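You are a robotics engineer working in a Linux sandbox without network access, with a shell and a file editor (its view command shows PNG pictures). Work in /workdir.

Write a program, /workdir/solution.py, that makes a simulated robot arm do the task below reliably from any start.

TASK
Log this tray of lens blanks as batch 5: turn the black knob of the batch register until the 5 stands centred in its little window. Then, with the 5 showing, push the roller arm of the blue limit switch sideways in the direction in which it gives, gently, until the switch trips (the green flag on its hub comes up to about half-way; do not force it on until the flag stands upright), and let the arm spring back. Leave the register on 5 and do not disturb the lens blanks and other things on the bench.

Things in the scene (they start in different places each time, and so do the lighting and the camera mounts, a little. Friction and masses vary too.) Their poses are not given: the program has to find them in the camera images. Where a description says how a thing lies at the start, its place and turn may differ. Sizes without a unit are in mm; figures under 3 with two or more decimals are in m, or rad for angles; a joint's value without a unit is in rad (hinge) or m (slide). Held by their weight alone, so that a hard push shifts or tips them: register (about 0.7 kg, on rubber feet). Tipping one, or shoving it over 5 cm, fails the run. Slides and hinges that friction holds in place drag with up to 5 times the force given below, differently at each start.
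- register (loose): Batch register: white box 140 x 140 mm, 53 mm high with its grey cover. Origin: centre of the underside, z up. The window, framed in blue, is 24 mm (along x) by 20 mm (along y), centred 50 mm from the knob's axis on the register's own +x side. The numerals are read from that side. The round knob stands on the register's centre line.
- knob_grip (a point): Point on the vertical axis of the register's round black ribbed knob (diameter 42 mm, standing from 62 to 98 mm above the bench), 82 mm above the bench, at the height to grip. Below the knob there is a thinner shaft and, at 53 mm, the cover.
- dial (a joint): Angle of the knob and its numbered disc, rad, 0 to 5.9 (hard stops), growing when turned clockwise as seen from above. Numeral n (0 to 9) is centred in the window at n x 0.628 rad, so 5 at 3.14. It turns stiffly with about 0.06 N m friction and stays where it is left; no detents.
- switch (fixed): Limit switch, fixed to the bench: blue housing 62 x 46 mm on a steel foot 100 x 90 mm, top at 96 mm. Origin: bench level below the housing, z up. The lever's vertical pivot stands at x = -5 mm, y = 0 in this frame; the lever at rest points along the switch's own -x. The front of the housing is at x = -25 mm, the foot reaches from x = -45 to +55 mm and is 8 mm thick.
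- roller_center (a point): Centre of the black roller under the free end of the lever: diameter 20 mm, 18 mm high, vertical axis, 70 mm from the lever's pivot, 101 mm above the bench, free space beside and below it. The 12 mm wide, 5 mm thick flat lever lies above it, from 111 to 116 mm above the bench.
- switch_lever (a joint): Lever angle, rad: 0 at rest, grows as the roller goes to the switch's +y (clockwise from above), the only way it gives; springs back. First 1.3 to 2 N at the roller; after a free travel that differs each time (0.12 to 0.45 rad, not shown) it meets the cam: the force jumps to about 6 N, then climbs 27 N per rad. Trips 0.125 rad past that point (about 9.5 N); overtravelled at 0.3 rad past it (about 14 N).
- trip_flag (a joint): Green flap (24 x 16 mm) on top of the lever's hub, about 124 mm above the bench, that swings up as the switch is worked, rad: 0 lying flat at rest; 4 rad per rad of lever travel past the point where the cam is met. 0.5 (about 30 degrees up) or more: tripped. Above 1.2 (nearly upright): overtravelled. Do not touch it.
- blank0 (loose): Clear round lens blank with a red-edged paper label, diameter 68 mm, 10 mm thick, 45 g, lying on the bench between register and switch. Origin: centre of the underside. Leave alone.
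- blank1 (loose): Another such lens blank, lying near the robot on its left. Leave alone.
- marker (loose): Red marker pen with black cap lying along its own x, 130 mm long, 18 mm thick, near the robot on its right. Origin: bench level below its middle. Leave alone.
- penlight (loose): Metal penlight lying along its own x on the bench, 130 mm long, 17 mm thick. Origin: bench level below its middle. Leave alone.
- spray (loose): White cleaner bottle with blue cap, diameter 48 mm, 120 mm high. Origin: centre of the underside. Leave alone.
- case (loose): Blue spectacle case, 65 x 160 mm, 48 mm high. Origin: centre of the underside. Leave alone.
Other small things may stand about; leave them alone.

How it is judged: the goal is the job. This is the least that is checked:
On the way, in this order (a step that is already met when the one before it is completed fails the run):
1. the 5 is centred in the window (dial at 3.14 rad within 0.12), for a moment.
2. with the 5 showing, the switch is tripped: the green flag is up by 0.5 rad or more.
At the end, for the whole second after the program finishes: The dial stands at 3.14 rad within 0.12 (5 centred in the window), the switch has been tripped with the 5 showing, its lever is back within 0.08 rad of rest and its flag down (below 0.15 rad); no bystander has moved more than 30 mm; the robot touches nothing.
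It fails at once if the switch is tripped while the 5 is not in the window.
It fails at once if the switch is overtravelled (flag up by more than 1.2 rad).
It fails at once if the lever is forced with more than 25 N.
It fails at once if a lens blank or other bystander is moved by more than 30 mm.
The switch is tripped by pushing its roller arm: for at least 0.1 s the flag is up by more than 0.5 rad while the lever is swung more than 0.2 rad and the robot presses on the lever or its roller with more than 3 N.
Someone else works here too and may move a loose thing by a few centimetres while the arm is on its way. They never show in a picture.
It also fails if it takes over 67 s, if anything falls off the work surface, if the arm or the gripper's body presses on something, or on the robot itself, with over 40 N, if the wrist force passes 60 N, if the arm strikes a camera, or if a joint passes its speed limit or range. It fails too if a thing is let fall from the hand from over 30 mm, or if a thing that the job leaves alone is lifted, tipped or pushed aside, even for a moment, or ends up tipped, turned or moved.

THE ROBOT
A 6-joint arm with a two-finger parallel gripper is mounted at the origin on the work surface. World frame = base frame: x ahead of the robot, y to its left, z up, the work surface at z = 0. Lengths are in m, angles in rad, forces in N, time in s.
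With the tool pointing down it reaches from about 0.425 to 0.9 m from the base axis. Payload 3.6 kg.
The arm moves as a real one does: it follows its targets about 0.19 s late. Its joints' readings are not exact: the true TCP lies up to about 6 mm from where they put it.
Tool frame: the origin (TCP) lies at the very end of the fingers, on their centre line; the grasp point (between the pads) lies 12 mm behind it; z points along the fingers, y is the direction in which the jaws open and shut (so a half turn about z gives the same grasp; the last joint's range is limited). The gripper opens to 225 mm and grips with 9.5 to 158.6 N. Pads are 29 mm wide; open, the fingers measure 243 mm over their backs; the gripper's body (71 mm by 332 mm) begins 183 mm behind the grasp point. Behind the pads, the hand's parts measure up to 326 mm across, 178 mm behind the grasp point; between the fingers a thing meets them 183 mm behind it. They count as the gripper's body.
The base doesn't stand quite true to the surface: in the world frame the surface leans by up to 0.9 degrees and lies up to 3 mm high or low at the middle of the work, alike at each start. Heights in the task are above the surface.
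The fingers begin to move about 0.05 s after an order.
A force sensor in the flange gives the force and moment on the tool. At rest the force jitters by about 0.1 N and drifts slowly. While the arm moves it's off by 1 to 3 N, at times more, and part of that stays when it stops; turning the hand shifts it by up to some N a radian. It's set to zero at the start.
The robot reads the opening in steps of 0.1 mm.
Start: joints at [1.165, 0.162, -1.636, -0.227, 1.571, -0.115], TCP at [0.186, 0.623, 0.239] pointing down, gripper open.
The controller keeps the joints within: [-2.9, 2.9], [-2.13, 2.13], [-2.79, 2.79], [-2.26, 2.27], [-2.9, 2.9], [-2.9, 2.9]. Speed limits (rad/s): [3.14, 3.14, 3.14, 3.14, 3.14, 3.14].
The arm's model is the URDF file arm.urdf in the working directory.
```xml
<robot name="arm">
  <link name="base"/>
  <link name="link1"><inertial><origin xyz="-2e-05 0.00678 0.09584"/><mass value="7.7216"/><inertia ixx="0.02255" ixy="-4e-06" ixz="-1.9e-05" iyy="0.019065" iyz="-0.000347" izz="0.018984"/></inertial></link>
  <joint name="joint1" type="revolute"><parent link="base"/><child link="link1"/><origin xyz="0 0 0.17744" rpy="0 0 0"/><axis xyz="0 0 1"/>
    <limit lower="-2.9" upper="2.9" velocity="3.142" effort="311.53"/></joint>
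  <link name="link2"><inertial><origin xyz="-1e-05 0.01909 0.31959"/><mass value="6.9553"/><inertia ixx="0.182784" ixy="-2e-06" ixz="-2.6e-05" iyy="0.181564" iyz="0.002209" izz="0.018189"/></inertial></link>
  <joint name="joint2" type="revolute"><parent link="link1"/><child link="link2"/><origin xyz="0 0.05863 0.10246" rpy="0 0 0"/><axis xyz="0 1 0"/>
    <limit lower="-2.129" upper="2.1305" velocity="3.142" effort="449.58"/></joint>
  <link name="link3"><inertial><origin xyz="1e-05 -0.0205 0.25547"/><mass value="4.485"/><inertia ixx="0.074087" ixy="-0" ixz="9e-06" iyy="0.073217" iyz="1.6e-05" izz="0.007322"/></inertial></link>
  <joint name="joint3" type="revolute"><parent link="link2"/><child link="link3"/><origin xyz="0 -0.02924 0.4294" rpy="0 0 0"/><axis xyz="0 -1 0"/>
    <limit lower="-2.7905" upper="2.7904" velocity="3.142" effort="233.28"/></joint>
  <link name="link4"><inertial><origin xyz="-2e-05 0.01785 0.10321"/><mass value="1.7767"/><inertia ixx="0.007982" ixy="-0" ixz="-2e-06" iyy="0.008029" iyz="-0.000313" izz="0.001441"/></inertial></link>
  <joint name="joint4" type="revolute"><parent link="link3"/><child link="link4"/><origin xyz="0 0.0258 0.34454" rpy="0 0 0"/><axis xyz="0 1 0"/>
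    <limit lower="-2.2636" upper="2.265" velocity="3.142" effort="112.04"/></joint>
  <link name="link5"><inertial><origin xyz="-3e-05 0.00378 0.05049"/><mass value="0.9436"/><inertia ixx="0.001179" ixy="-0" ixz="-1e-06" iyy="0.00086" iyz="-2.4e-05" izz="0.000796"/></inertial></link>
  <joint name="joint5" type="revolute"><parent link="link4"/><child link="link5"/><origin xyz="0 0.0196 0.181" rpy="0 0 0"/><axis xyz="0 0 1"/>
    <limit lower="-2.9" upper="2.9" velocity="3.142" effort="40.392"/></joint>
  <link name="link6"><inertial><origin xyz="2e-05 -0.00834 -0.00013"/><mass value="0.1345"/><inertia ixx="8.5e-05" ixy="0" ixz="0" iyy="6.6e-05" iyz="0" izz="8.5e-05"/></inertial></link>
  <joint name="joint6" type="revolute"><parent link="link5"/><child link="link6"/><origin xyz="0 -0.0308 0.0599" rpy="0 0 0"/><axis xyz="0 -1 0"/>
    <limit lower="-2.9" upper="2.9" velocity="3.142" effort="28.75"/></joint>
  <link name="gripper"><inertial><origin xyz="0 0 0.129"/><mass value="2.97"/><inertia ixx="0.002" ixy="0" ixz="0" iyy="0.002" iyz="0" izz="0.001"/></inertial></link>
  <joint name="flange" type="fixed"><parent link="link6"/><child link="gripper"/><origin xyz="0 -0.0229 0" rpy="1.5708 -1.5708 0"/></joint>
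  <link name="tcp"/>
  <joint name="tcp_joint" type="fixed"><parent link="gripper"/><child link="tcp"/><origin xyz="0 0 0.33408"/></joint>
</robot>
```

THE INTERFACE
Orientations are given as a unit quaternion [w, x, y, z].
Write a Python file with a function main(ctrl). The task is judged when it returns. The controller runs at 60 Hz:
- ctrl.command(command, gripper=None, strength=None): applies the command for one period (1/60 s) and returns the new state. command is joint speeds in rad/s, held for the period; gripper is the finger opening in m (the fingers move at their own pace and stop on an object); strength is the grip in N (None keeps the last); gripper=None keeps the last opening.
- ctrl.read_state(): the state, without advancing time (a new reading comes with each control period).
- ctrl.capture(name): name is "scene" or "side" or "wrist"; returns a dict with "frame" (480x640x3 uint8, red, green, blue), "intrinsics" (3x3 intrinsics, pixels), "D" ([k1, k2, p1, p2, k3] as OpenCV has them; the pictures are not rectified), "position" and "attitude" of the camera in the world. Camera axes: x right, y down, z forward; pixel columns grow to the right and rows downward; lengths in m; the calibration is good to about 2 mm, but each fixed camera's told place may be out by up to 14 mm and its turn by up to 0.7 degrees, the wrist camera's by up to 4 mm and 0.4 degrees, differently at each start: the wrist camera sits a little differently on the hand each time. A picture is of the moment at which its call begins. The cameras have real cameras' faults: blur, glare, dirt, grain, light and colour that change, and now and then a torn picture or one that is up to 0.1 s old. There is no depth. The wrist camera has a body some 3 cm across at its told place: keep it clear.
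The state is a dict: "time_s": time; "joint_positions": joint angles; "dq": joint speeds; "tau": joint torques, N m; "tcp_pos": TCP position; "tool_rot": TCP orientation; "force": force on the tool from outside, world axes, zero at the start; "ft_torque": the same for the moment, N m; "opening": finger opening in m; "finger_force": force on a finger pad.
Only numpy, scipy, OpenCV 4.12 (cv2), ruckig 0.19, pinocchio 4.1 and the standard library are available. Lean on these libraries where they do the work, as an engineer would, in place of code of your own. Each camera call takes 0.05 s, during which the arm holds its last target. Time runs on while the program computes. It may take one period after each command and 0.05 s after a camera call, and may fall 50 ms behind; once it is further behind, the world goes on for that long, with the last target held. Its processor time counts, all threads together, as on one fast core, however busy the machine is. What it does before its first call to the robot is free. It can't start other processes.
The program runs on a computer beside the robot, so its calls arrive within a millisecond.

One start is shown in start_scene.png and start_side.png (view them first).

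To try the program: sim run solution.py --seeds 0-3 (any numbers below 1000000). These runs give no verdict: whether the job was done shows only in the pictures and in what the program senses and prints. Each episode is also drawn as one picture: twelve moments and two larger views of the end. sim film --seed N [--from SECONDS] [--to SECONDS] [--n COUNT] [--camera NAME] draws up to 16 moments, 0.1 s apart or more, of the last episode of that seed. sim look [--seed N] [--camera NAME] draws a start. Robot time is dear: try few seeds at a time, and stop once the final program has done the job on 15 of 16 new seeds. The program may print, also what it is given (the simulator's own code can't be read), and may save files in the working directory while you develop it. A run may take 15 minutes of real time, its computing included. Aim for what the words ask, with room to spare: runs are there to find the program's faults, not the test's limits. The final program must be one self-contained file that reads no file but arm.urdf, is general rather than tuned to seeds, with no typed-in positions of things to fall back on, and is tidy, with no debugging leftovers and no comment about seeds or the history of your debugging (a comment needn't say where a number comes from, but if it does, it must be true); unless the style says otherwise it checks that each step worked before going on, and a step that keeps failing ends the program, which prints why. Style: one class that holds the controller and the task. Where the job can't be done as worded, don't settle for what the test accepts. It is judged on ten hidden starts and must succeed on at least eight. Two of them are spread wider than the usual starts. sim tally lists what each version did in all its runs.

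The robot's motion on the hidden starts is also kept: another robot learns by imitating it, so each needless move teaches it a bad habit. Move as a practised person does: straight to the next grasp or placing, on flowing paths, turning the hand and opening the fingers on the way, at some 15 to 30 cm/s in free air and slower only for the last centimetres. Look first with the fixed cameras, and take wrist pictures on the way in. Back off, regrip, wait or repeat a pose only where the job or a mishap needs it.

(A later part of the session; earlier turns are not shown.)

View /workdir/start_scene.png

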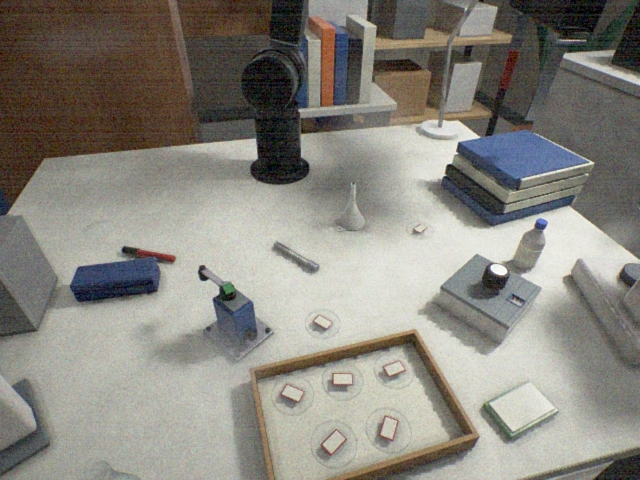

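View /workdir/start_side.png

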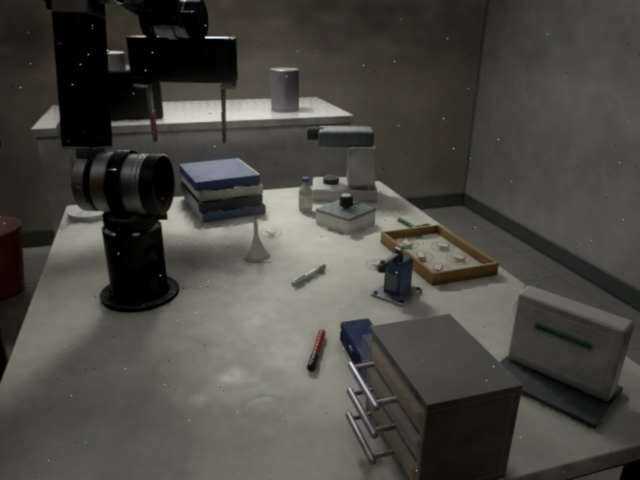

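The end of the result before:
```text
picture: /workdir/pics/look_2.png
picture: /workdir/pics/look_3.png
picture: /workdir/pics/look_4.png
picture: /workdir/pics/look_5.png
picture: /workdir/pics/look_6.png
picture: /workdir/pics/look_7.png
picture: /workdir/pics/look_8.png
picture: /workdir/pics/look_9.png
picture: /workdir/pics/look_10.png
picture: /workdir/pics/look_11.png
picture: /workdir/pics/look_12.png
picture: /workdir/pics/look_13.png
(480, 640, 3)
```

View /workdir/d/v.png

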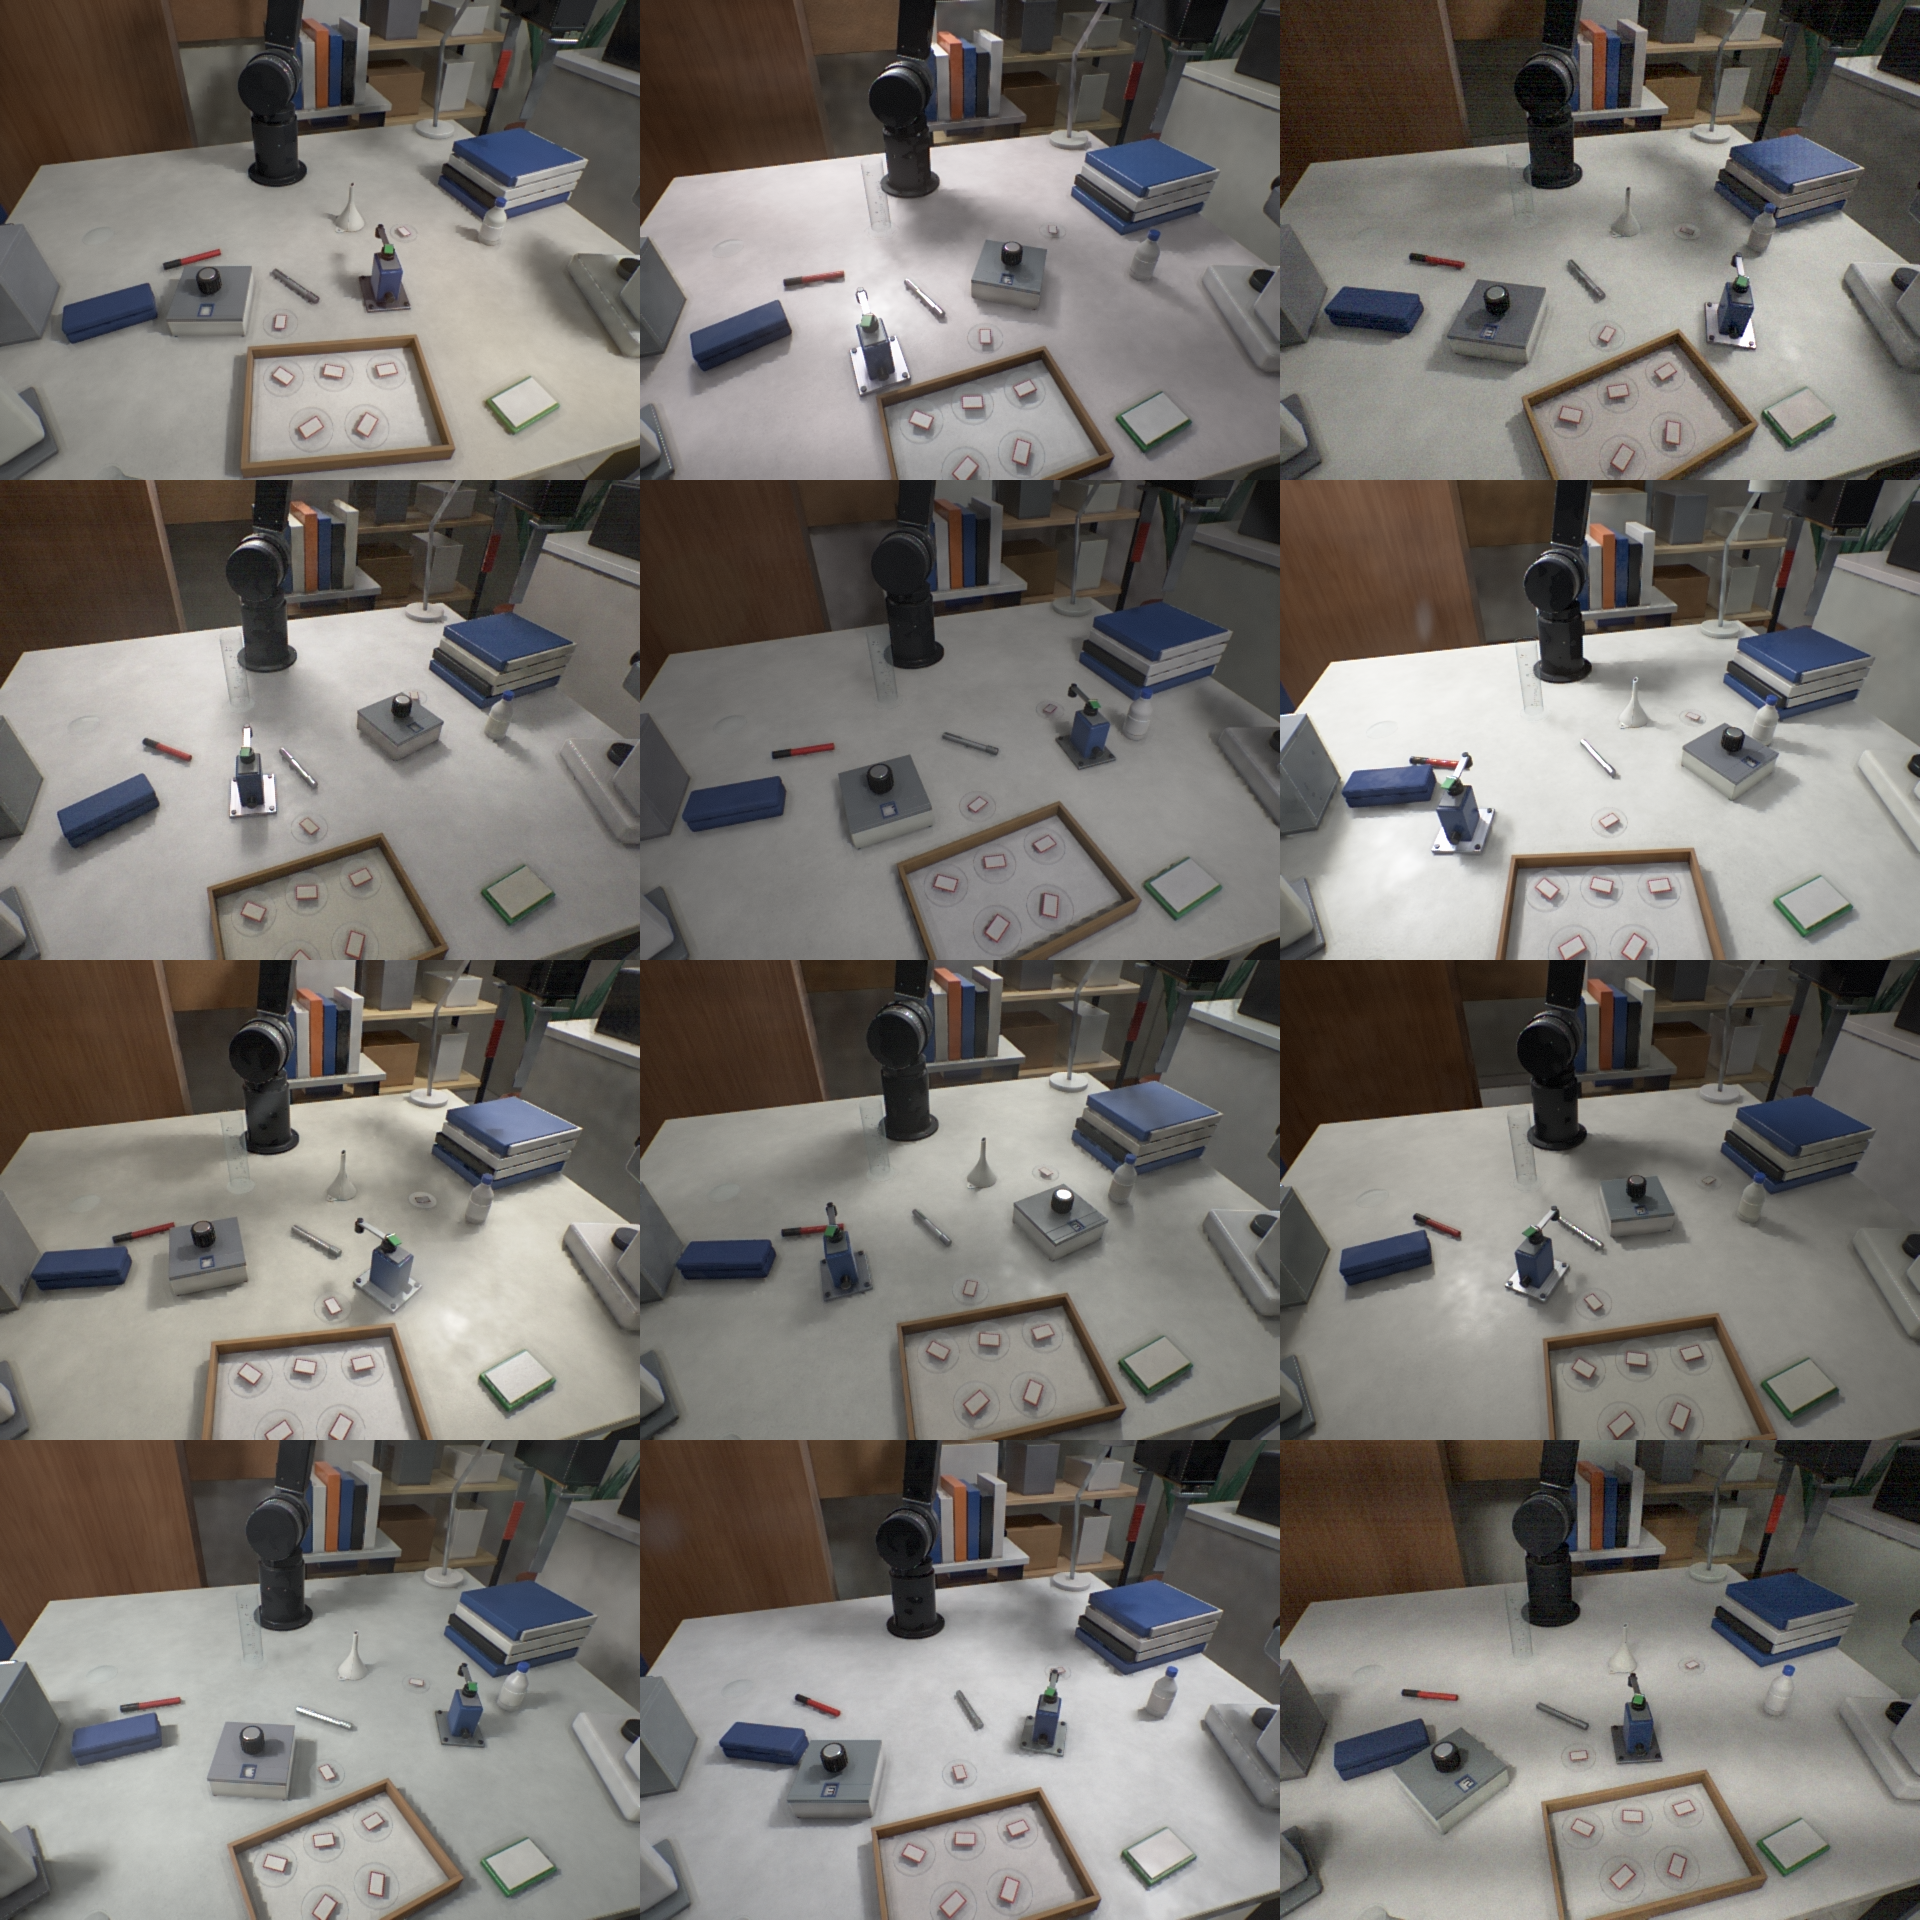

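```bash
cd /workdir; cat > lib.py <<'E'
import numpy as np, cv2, pickle, glob
from scipy.spatial.transform import Rotation as Rot
def R(q): return Rot.from_quat(q,scalar_first=True).as_matrix()
def back(c,uv,z):
    p=cv2.undistortPoints(np.array(uv,float).reshape(-1,1,2),np.array(c['intrinsics']),np.array(c['D'])).reshape(-1,2)
    d=np.c_[p,np.ones(len(p))]@R(c['attitude']).T
    o=np.array(c['position'])
    return o+d*((z-o[2])/d[:,2])[:,None]
def proj(c,P):
    P=np.asarray(P,float).reshape(-1,3)
    pc=(P-c['position'])@R(c['attitude'])
    return cv2.projectPoints(pc,np.zeros(3),np.zeros(3),np.array(c['intrinsics']),np.array(c['D']))[0].reshape(-1,2)
E
python3 - <<'E'
from lib import *
o=pickle.load(open(glob.glob('d/cap0*')[0],'rb'));c=o['scene'][0]
print(back(c,[[422,224]],.098),back(c,[[431,253]],.053),back(c,[[277,259]],.124),back(c,[[271,236]],.12))
w=o['wrist'][0];s=o['state'];Rt=R(s['tool_rot'])
print(Rt.T@(w['position']-s['tcp_pos']));print(Rt.T@R(w['attitude']))
f=np.mean([x['frame'] for x in o['scene']],0).astype(np.uint8)[...,::-1]
a=cv2.resize(f[200:330,240:500],None,fx=5,fy=5,interpolation=cv2.INTER_CUBIC)
b=cv2.resize(w['frame'][220:340,140:465,::-1],None,fx=4,fy=4,interpolation=cv2.INTER_CUBIC)
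cv2.imwrite('d/v.png',np.vstack([a,b]))
E
```

View /workdir/d/v.png

```text
[[0.44813839 0.26548792 0.098     ]] [[0.49822858 0.27218391 0.053     ]] [[ 0.51898705 -0.07302353  0.124     ]] [[ 0.44250103 -0.07247557  0.12      ]]
[ 0.09054517  0.01907426 -0.29320572]
[[-7.11235268e-04 -9.76176298e-01 -2.16977715e-01]
 [ 9.99999569e-01 -8.23675226e-04  4.27773289e-04]
 [-5.96301314e-04 -2.16977318e-01  9.76176464e-01]]
```

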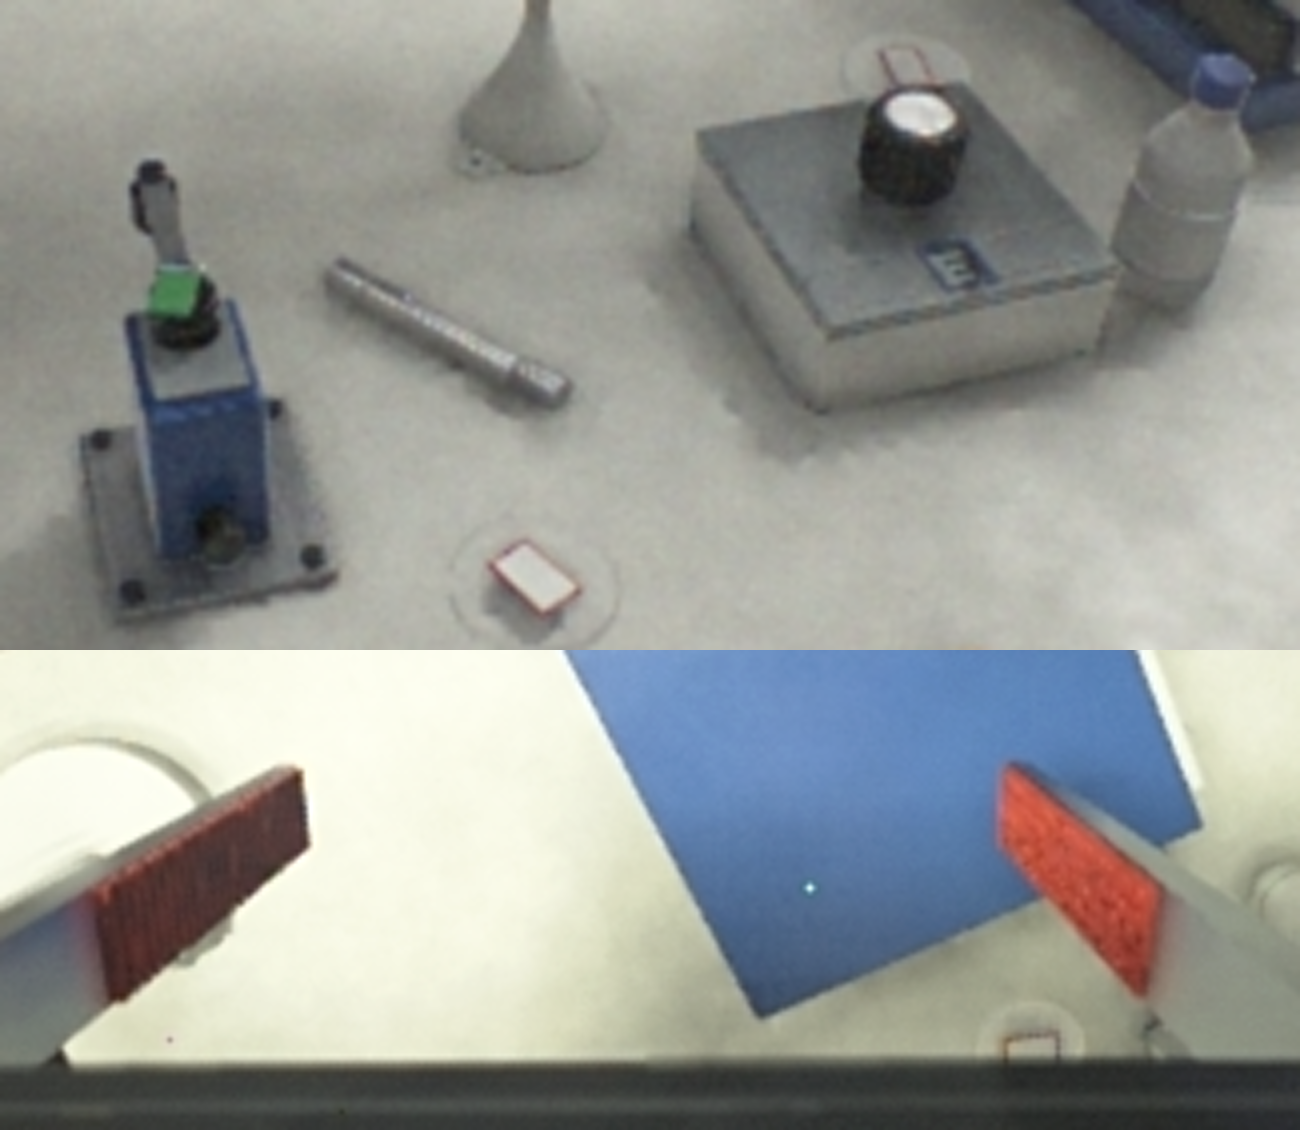

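```bash
cd /workdir; cat > ex_base.py <<'E'
import numpy as np, pickle, pinocchio as pin
from scipy.spatial.transform import Rotation as Rot
DT=1/60
class A:
    def __init__(s,ctrl):
        s.m=pin.buildModelFromUrdf('arm.urdf');s.d=s.m.createData();s.f=s.m.getFrameId('tcp')
        s.c=ctrl;s.st=ctrl.read_state();s.q=s.st['joint_positions'].copy();s.log=[];s.pics=[]
        s.p=np.r_[s.st['tcp_pos'],s.q[0]-s.q[5]];s.g=None;s.str=None
    def ik(s,p):
        q=s.q.copy();c,n=np.cos(p[3]),np.sin(p[3]);Rd=np.array([[c,n,0],[n,-c,0],[0,0,-1]])
        for _ in range(3):
            J=pin.computeFrameJacobian(s.m,s.d,q,s.f,pin.LOCAL_WORLD_ALIGNED);pin.framesForwardKinematics(s.m,s.d,q);M=s.d.oMf[s.f]
            q+=np.linalg.solve(J,np.r_[p[:3]-M.translation,pin.log3(Rd@M.rotation.T)])
        return q
    def step(s,p):
        q=s.ik(p);s.st=s.c.command((q-s.q)/DT,gripper=s.g,strength=s.str);s.q=q;s.p=np.array(p);s.log.append((s.p,s.q,s.st))
    def move(s,p,T,shots=None,tag=''):
        p0=s.p.copy();p=np.array(p,float);n=int(T*60)
        for i in range(1,n+1):
            u=i/n;s.step(p0+(p-p0)*(u**3*(10-15*u+6*u*u)))
            if shots and i%shots==0:s.pic(tag)
    def wait(s,T):
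        for i in range(int(T*60)):s.step(s.p)
    def pic(s,tag,names=('wrist',),n=1):
        for name in names:
            for _ in range(n):
                st=s.c.read_state();c=s.c.capture(name);c.update(tag=tag,name=name,state=st);s.pics.append(c)
    def save(s,f): pickle.dump((s.log,s.pics),open(f,'wb'))
E
cat ex_base.py > ex1.py; cat >> ex1.py <<'E'
def main(ctrl):
    a=A(ctrl);a.pic('start',('scene','side','wrist'),3)
    a.g=.09
    a.move([.448,.265,.2,.13],2.5,20,'mv');a.wait(.5);a.pic('r20',n=3)
    a.move([.448,.265,.125,.13],1);a.wait(.5);a.pic('r12',('wrist','scene'),n=4)
    a.move([.448,.265,.125,1.3],1.2);a.wait(.5);a.pic('r12a',n=3)
    a.move([.448,.265,.125,-1.0],2);a.wait(.5);a.pic('r12b',n=3)
    a.g=0
    a.move([.448,.265,.2,0],1.2)
    a.move([.46,-.073,.2,0],2);a.wait(.5);a.pic('s20',n=3)
    a.move([.445,-.115,.16,0],1);a.wait(.5);a.pic('s16',('wrist','scene','side'),n=3)
    a.move([.445,-.115,.09,0],1);a.wait(.5);a.pic('s09',('wrist','scene','side'),n=3)
    a.save('d/ex1.pkl')
E
sim run ex1.py --seeds 0; python3 - <<'E'
from lib import *
log,pics=pickle.load(open('d/ex1.pkl','rb'))
def av(t,n='wrist'): return np.mean([p['frame'] for p in pics if p['tag']==t and p['name']==n],0).astype(np.uint8)[...,::-1]
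ims=[cv2.resize(av(t)[130:330,200:420],None,fx=3,fy=3,interpolation=cv2.INTER_CUBIC) for t in ['r20','r12','r12a','s20','s16','s09']]
cv2.imwrite('d/v.png',np.vstack([np.hstack(ims[:3]),np.hstack(ims[3:])]))
cv2.imwrite('d/v2.png',np.hstack([cv2.resize(av('s09',n)[100:350,170:470],None,fx=3,fy=3,interpolation=cv2.INTER_CUBIC) for n in ['scene','side']]))
E
```

View /workdir/d/v.png

View /workdir/d/v2.png

```text
seed 0: ran (19.4 s)
  peaks (forces smoothed over 0.04 s; joint_speed as a share of its limit): {'wrist_N': 2.74, 'joint_speed': 0.67}
seed 0 drawn, picture: /workdir/pics/film_3_0.png
1 run
```

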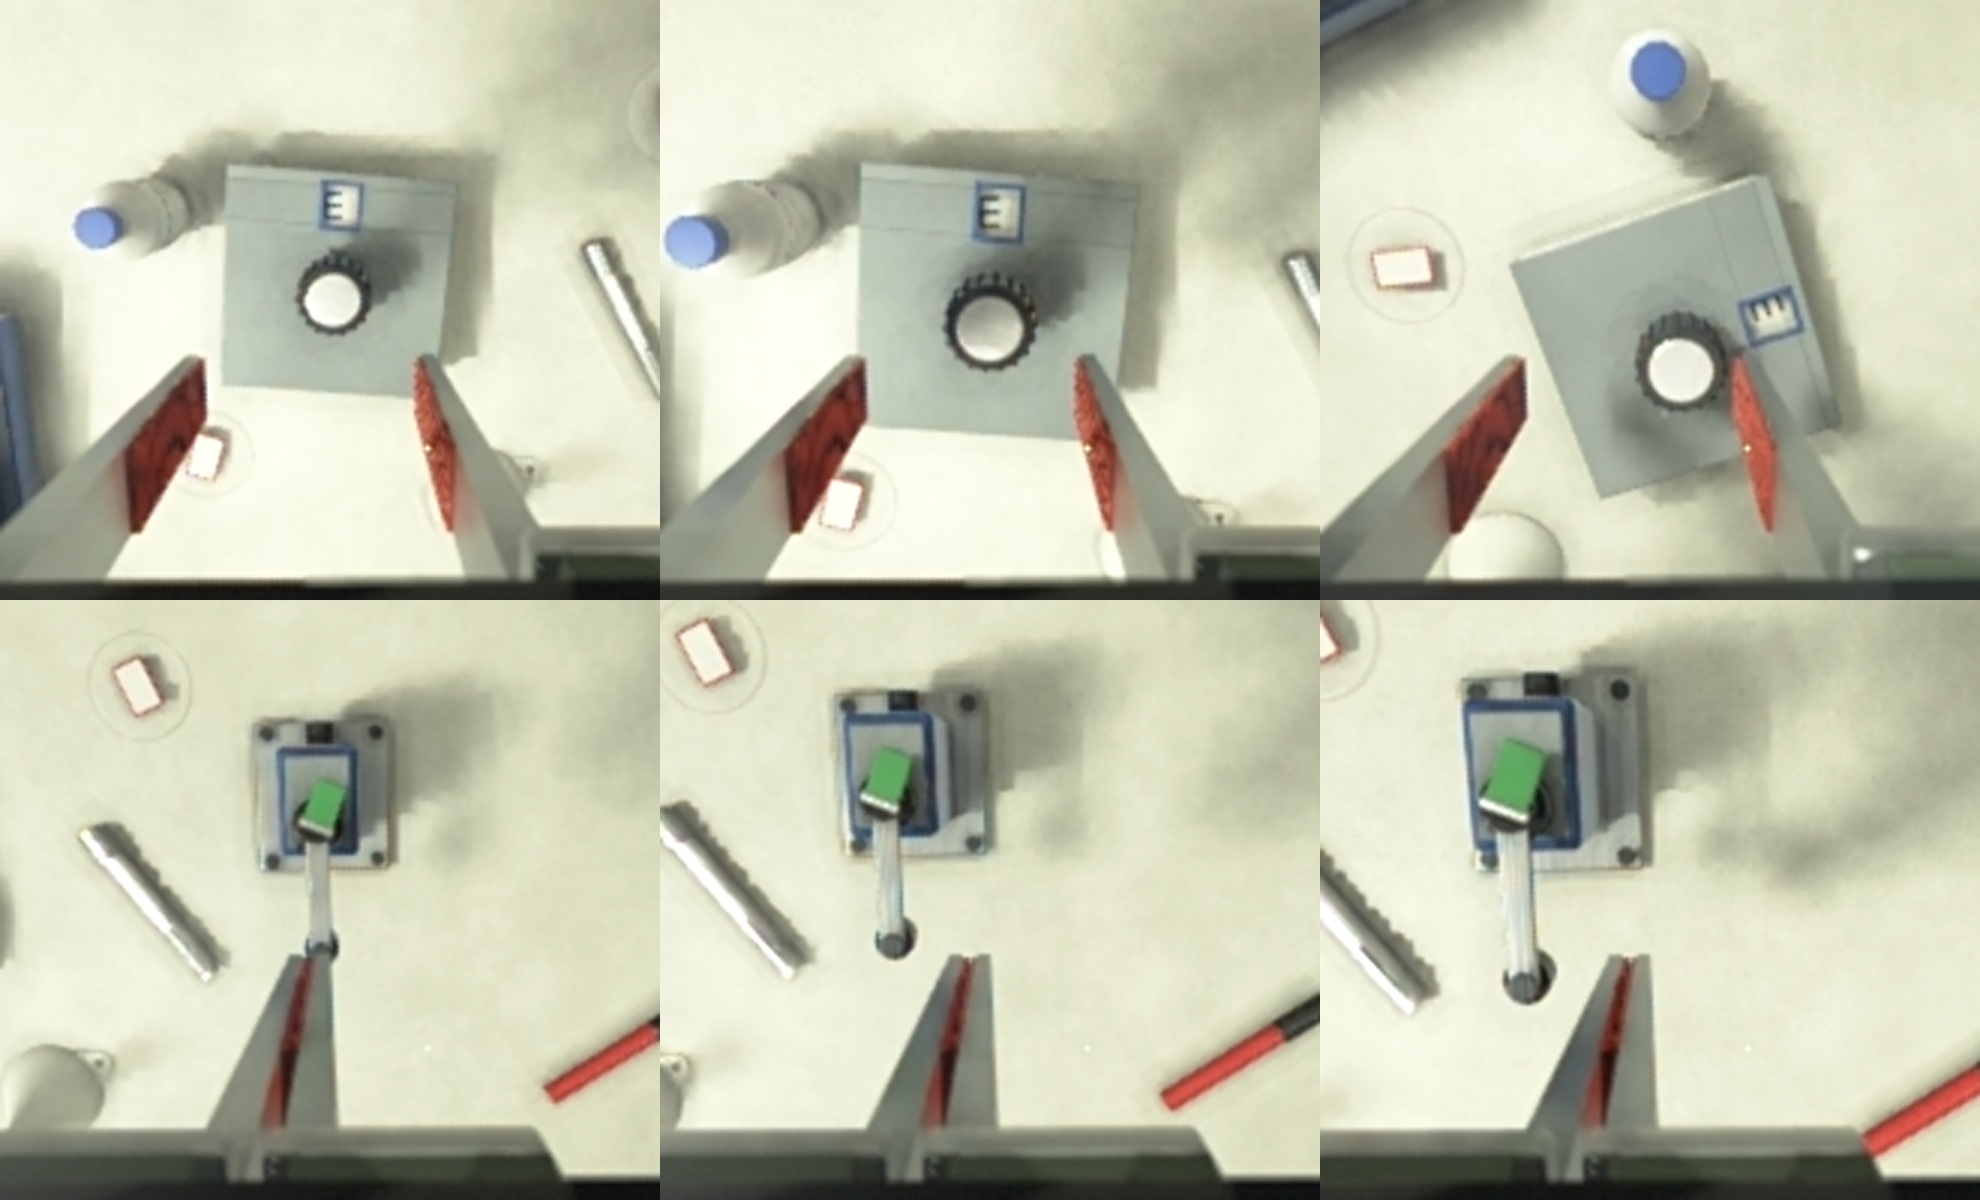

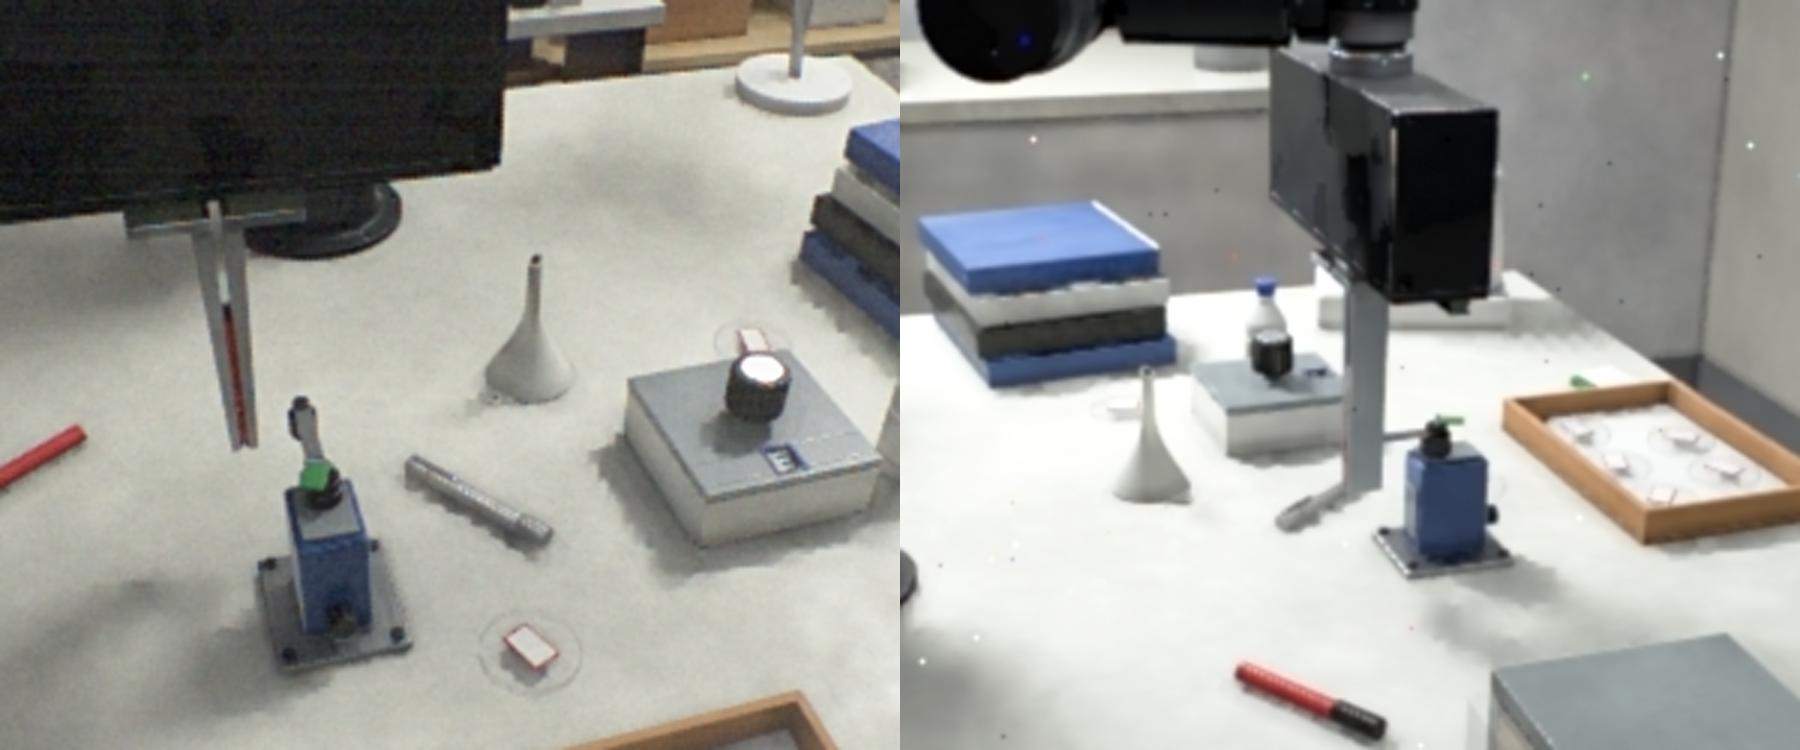

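```bash
cd /workdir; cat >> lib.py <<'E'
def ortho(c,x,y,yaw,z,half,res,img=None):
    n=int(round(half/res));g=np.arange(-n,n+1)*res
    X,Y=np.meshgrid(-g,-g,indexing='ij')   # up=+x, left=+y
    cs,sn=np.cos(yaw),np.sin(yaw)
    P=np.c_[x+cs*X.ravel()-sn*Y.ravel(),y+sn*X.ravel()+cs*Y.ravel(),np.full(X.size,z)]
    uv=proj(c,P).reshape(*X.shape,2).astype(np.float32)
    return cv2.remap(c['frame'] if img is None else img,uv[...,0],uv[...,1],cv2.INTER_CUBIC)
def grid(im,half,res,step=.01):
    im=np.ascontiguousarray(im[...,::-1]);n=int(round(half/res));k=int(round(step/res))
    for i in range(n%k,2*n+1,k):
        for j in range(n%k,2*n+1,k): cv2.circle(im,(i,j),2 if n in(i,j) else 1,(0,0,255),-1)
    return im
E
python3 - <<'E'
from lib import *
log,pics=pickle.load(open('d/ex1.pkl','rb'))
def av(t,n='wrist'):
    l=[p for p in pics if p['tag']==t and p['name']==n];c=dict(l[-1]);c['frame']=np.mean([p['frame'] for p in l],0).astype(np.uint8);return c
h=.09;r=.0003
ims=[grid(ortho(av('r12'),.4655,.2595,.08,z,h,r),h,r) for z in(.053,.098)]+[grid(ortho(av('r12b'),.4655,.2595,.08,.053,h,r),h,r)]
ims+=[grid(ortho(av('s20'),.525,-.083,0,z,h,r),h,r) for z in(.008,.096,.118)]
cv2.imwrite('d/v.png',np.vstack([np.hstack(ims[:3]),np.hstack(ims[3:])]))
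for t in ['r20','r12','r12a','r12b']:
    c=av(t);print(t,c['state']['tcp_pos'],c['state']['force'],c['state']['ft_torque'])
for i in range(0,len(log),15):
    p,q,s=log[i];print('%.2f'%s['time_s'],np.round(p,4),np.round((s['tcp_pos']-p[:3])*1e3,1),np.round(s['force'],2),np.round(s['ft_torque'],3),s['opening'])
E
```

View /workdir/d/v.png

```text
r20 [0.44824506 0.26516868 0.20042683] [ 7.90006593 -7.8024717  -0.0320776 ] [-0.25270035 -0.26123684 -0.0880253 ]
r12 [0.44837518 0.2651653  0.1254925 ] [ 8.02463138 -8.37543195  0.42651857] [-0.26574855 -0.2809396  -0.08863938]
r12a [0.44835381 0.26514987 0.12544631] [0.07558268 0.01549009 0.43953615] [-0.00345582 -0.02284315  0.00176713]
r12b [0.44835329 0.26516326 0.12544486] [  4.64154113 -19.13079525   0.95149344] [-0.63872603 -0.17067742 -0.1858814 ]
0.47 [0.1863 0.6225 0.238  1.28  ] [-0. -0. -0.] [-0.18 -0.06  0.34] [-0.002  0.001  0.003] 0.224852
0.72 [0.1889 0.6188 0.2377 1.2682] [-2.7  3.7  0.4] [ 0.01  0.9  -0.25] [ 0.104 -0.011 -0.004] 0.201402
1.02 [0.2028 0.5999 0.2356 1.2074] [-10.5  14.2   2. ] [-0.59  1.33  0.12] [0.13  0.108 0.001] 0.160934
1.32 [0.2313 0.561  0.2315 1.0822] [-17.4  24.5   3.3] [-1.03  1.39 -0.31] [ 0.147  0.089 -0.017] 0.120466
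1.62 [0.2724 0.5049 0.2255 0.9016] [-21.   30.4   4. ] [ 4.21 -2.07  0.75] [-0.293 -0.315 -0.03 ] 0.09045
1.87 [0.3204 0.4393 0.2185 0.6906] [-32.5  46.4   5.7] [ 3.92 -0.68  0.16] [ 0.061 -0.06  -0.021] 0.090048
2.17 [0.3679 0.3744 0.2116 0.4819] [-30.2  43.2   5.3] [ 4.5  -2.25 -0.21] [-0.02  -0.116 -0.037] 0.090048
2.47 [0.4076 0.3202 0.2059 0.3075] [-22.4  32.    4. ] [ 7.12 -4.58  0.22] [-0.185 -0.236 -0.058] 0.090048
2.77 [0.4341 0.2839 0.202  0.1909] [-13.   18.5   2.8] [10.07 -7.04 -1.15] [-0.471 -0.434 -0.089] 0.090048
3.02 [0.4462 0.2675 0.2003 0.1381] [-7.3 11.4  4.4] [ 7.51 -9.3   1.99] [-0.366 -0.228 -0.09 ] 0.090048
3.32 [0.448 0.265 0.2   0.13 ] [-0.8  1.8  1.5] [ 8.43 -8.38  0.01] [-0.295 -0.292 -0.087] 0.090048
3.57 [0.448 0.265 0.2   0.13 ] [0.2 0.4 0.6] [ 7.78 -7.59  0.35] [-0.257 -0.26  -0.08 ] 0.090048
3.97 [0.448 0.265 0.2   0.13 ] [0.2 0.2 0.4] [ 7.84 -7.58 -0.01] [-0.262 -0.259 -0.089] 0.090048
4.22 [0.448  0.265  0.1909 0.13  ] [0.5 0.2 8.3] [ 8.72 -7.75  1.51] [-0.254 -0.286 -0.094] 0.090048
4.47 [0.448  0.265  0.1602 0.13  ] [ 0.6  0.3 22.4] [ 8.31 -7.35  0.86] [-0.277 -0.284 -0.093] 0.090048
4.72 [0.448  0.265  0.1315 0.13  ] [ 0.4  0.2 20. ] [ 8.17 -8.25  0.07] [-0.262 -0.283 -0.089] 0.090048
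4.97 [0.448 0.265 0.125 0.13 ] [0.1 0.1 5. ] [ 8.28 -8.01 -0.37] [-0.28  -0.267 -0.093] 0.090048
5.22 [0.448 0.265 0.125 0.13 ] [0.4 0.2 1. ] [ 8.17 -8.37  0.83] [-0.266 -0.283 -0.085] 0.090048
5.87 [0.448 0.265 0.125 0.13 ] [0.4 0.2 0.5] [ 8.24 -8.03  0.67] [-0.28  -0.283 -0.088] 0.090048
6.12 [0.448  0.265  0.125  0.2194] [0.3 0.2 0.4] [ 8.17 -7.82  0.29] [-0.274 -0.278 -0.113] 0.090048
6.37 [0.448  0.265  0.125  0.5646] [0.4 0.2 0.4] [ 7.5  -6.47  0.36] [-0.212 -0.278 -0.098] 0.090048
6.62 [0.448  0.265  0.125  1.0044] [0.4 0.2 0.4] [ 5.14 -2.24  0.6 ] [-0.087 -0.168 -0.046] 0.090048
6.87 [0.448  0.265  0.125  1.2673] [0.4 0.2 0.5] [ 1.84 -0.13  1.33] [-0.008 -0.048  0.017] 0.090048
7.12 [0.448 0.265 0.125 1.3  ] [0.4 0.2 0.4] [-0.12  0.54  0.88] [ 0.    -0.005  0.022] 0.090048
7.37 [0.448 0.265 0.125 1.3  ] [0.4 0.2 0.5] [-0.25  0.2   0.27] [-0.013 -0.001 -0.006] 0.090048
7.77 [0.448  0.265  0.125  1.2992] [0.3 0.2 0.4] [0.18 0.15 0.29] [-0.009 -0.013 -0.001] 0.090048
8.02 [0.448 0.265 0.125 1.229] [0.4 0.2 0.4] [-0.04  0.01  0.56] [-0.005  0.002  0.01 ] 0.090048
8.27 [0.448 0.265 0.125 0.974] [0.4 0.2 0.4] [1.12 0.1  0.4 ] [-0.008 -0.037  0.008] 0.090048
8.52 [0.448  0.265  0.125  0.5365] [0.4 0.2 0.4] [ 3.27 -1.35  0.5 ] [-0.087 -0.125 -0.015] 0.090048
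8.77 [0.448  0.265  0.125  0.0067] [0.4 0.2 0.5] [ 8.44 -5.31  0.25] [-0.177 -0.231 -0.058] 0.090048
9.02 [ 0.448   0.265   0.125  -0.4885] [0.4 0.2 0.5] [  8.35 -10.71   0.79] [-0.352 -0.284 -0.116] 0.090048
9.27 [ 0.448   0.265   0.125  -0.8355] [0.4 0.2 0.5] [  8.14 -15.23   0.74] [-0.492 -0.242 -0.17 ] 0.090048
9.52 [ 0.448   0.265   0.125  -0.9846] [0.4 0.2 0.4] [  5.25 -17.92   0.22] [-0.599 -0.194 -0.184] 0.090048
9.77 [ 0.448  0.265  0.125 -1.   ] [0.4 0.2 0.5] [  4.37 -18.65   0.77] [-0.62  -0.161 -0.194] 0.090048
10.02 [ 0.448  0.265  0.125 -1.   ] [0.4 0.2 0.5] [  4.19 -19.14   0.87] [-0.642 -0.161 -0.197] 0.090048
10.42 [ 0.448   0.265   0.1251 -0.9984] [0.3 0.2 0.3] [  4.19 -19.     1.52] [-0.645 -0.113 -0.197] 0.08951200000000001
10.67 [ 0.448   0.265   0.1339 -0.8813] [ 0.2  0.1 -8.6] [  6.35 -18.6    4.35] [-0.574 -0.309 -0.203] 0.059898
10.92 [ 0.448   0.265   0.1586 -0.552 ] [ -3.1  -1.3 -24.8] [  6.72 -17.58  -0.72] [-0.554 -0.195 -0.184] 0.02613
11.17 [ 0.448   0.265   0.1858 -0.1897] [ -2.4  -1.  -26.4] [  6.63 -13.71  -0.5 ] [-0.466 -0.308 -0.142] 0.00067
11.42 [ 0.448   0.265   0.1991 -0.0115] [ -2.   -0.8 -16.6] [  8.59 -12.18  -0.55] [-0.367 -0.325 -0.1  ] 0.000402
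11.67 [0.448  0.2644 0.2    0.    ] [-2.  -0.2 -7.9] [  8.43 -10.14  -0.55] [-0.33  -0.314 -0.097] 0.000402
11.92 [0.4486 0.2495 0.2    0.    ] [-0.4 11.5 -1.4] [ 8.93 -8.25 -0.3 ] [-0.193 -0.255 -0.117] 0.000402
12.17 [0.4501 0.2061 0.2    0.    ] [ 2.2 32.6  3.7] [ 8.28 -7.77 -0.66] [-0.144 -0.247 -0.097] 0.000402
12.42 [0.4525 0.1378 0.2    0.    ] [ 1.2 49.7  2.8] [ 7.31 -6.65  0.24] [-0.184 -0.245 -0.104] 0.000402
12.67 [0.4553 0.0594 0.2    0.    ] [ 1.5 56.7  2.9] [ 7.45 -9.21 -0.23] [-0.27  -0.276 -0.103] 0.000402
12.92 [ 0.4578 -0.0102  0.2     0.    ] [ 1.7 50.1  2.7] [  8.56 -10.32  -0.37] [-0.401 -0.279 -0.107] 0.000402
13.17 [ 0.4594 -0.0555  0.2     0.    ] [ 0.4 32.8  2.7] [  8.08 -10.42   0.89] [-0.478 -0.281 -0.096] 0.000402
13.42 [ 0.46   -0.0721  0.2     0.    ] [-3.7 13.4 -0.5] [ 8.35 -9.5  -0.5 ] [-0.471 -0.238 -0.101] 0.000402
13.67 [ 0.46  -0.073  0.2    0.   ] [-1.3  2.  -0.2] [ 8.81 -9.42  0.09] [-0.377 -0.31  -0.103] 0.000402
13.92 [ 0.46  -0.073  0.2    0.   ] [-0.1  0.3  0.2] [ 8.09 -8.88  0.2 ] [-0.317 -0.286 -0.099] 0.000402
14.32 [ 0.4598 -0.0736  0.1995  0.    ] [0.4 0.5 0.9] [ 8.   -8.55  0.38] [-0.307 -0.271 -0.092] 0.000402
14.57 [ 0.4561 -0.084   0.1895  0.    ] [ 6.7  6.6 12.2] [ 9.67 -9.09  3.01] [-0.272 -0.421 -0.114] 0.000402
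14.82 [ 0.4493 -0.1029  0.1716  0.    ] [ 6.5 12.5 14.6] [ 8.29 -8.68  0.76] [-0.3   -0.272 -0.113] 0.000402
15.07 [ 0.4453 -0.1142  0.1608  0.    ] [3.4 7.5 8. ] [ 8.19 -9.36  0.28] [-0.383 -0.259 -0.103] 0.000402
15.32 [ 0.445 -0.115  0.16   0.   ] [0.8 0.9 1.5] [ 8.59 -9.62  0.07] [-0.354 -0.277 -0.109] 0.000402
15.57 [ 0.445 -0.115  0.16   0.   ] [ 0.4 -0.1  0.6] [ 8.62 -9.26  0.17] [-0.326 -0.274 -0.099] 0.000402
16.27 [ 0.445  -0.115   0.1591  0.    ] [ 0.3 -0.1  1.4] [ 8.77 -9.36  0.56] [-0.322 -0.305 -0.103] 0.000402
16.52 [ 0.445  -0.115   0.1417  0.    ] [ 0.6 -0.2 13.7] [ 8.44 -8.93  1.84] [-0.341 -0.289 -0.103] 0.000402
16.77 [ 0.445  -0.115   0.1102  0.    ] [ 0.6 -0.3 22.4] [ 8.23 -9.5   0.83] [-0.327 -0.301 -0.098] 0.000402
17.02 [ 0.445  -0.115   0.0913  0.    ] [ 0.3 -0.1 13.2] [ 8.39 -9.09  0.02] [-0.312 -0.275 -0.109] 0.000402
17.27 [ 0.445 -0.115  0.09   0.   ] [ 0.2 -0.1  2.1] [ 8.63 -9.53 -0.19] [-0.342 -0.292 -0.103] 0.000402
17.52 [ 0.445 -0.115  0.09   0.   ] [ 0.5 -0.2  0.7] [ 8.34 -9.8   0.23] [-0.352 -0.281 -0.093] 0.000402
```

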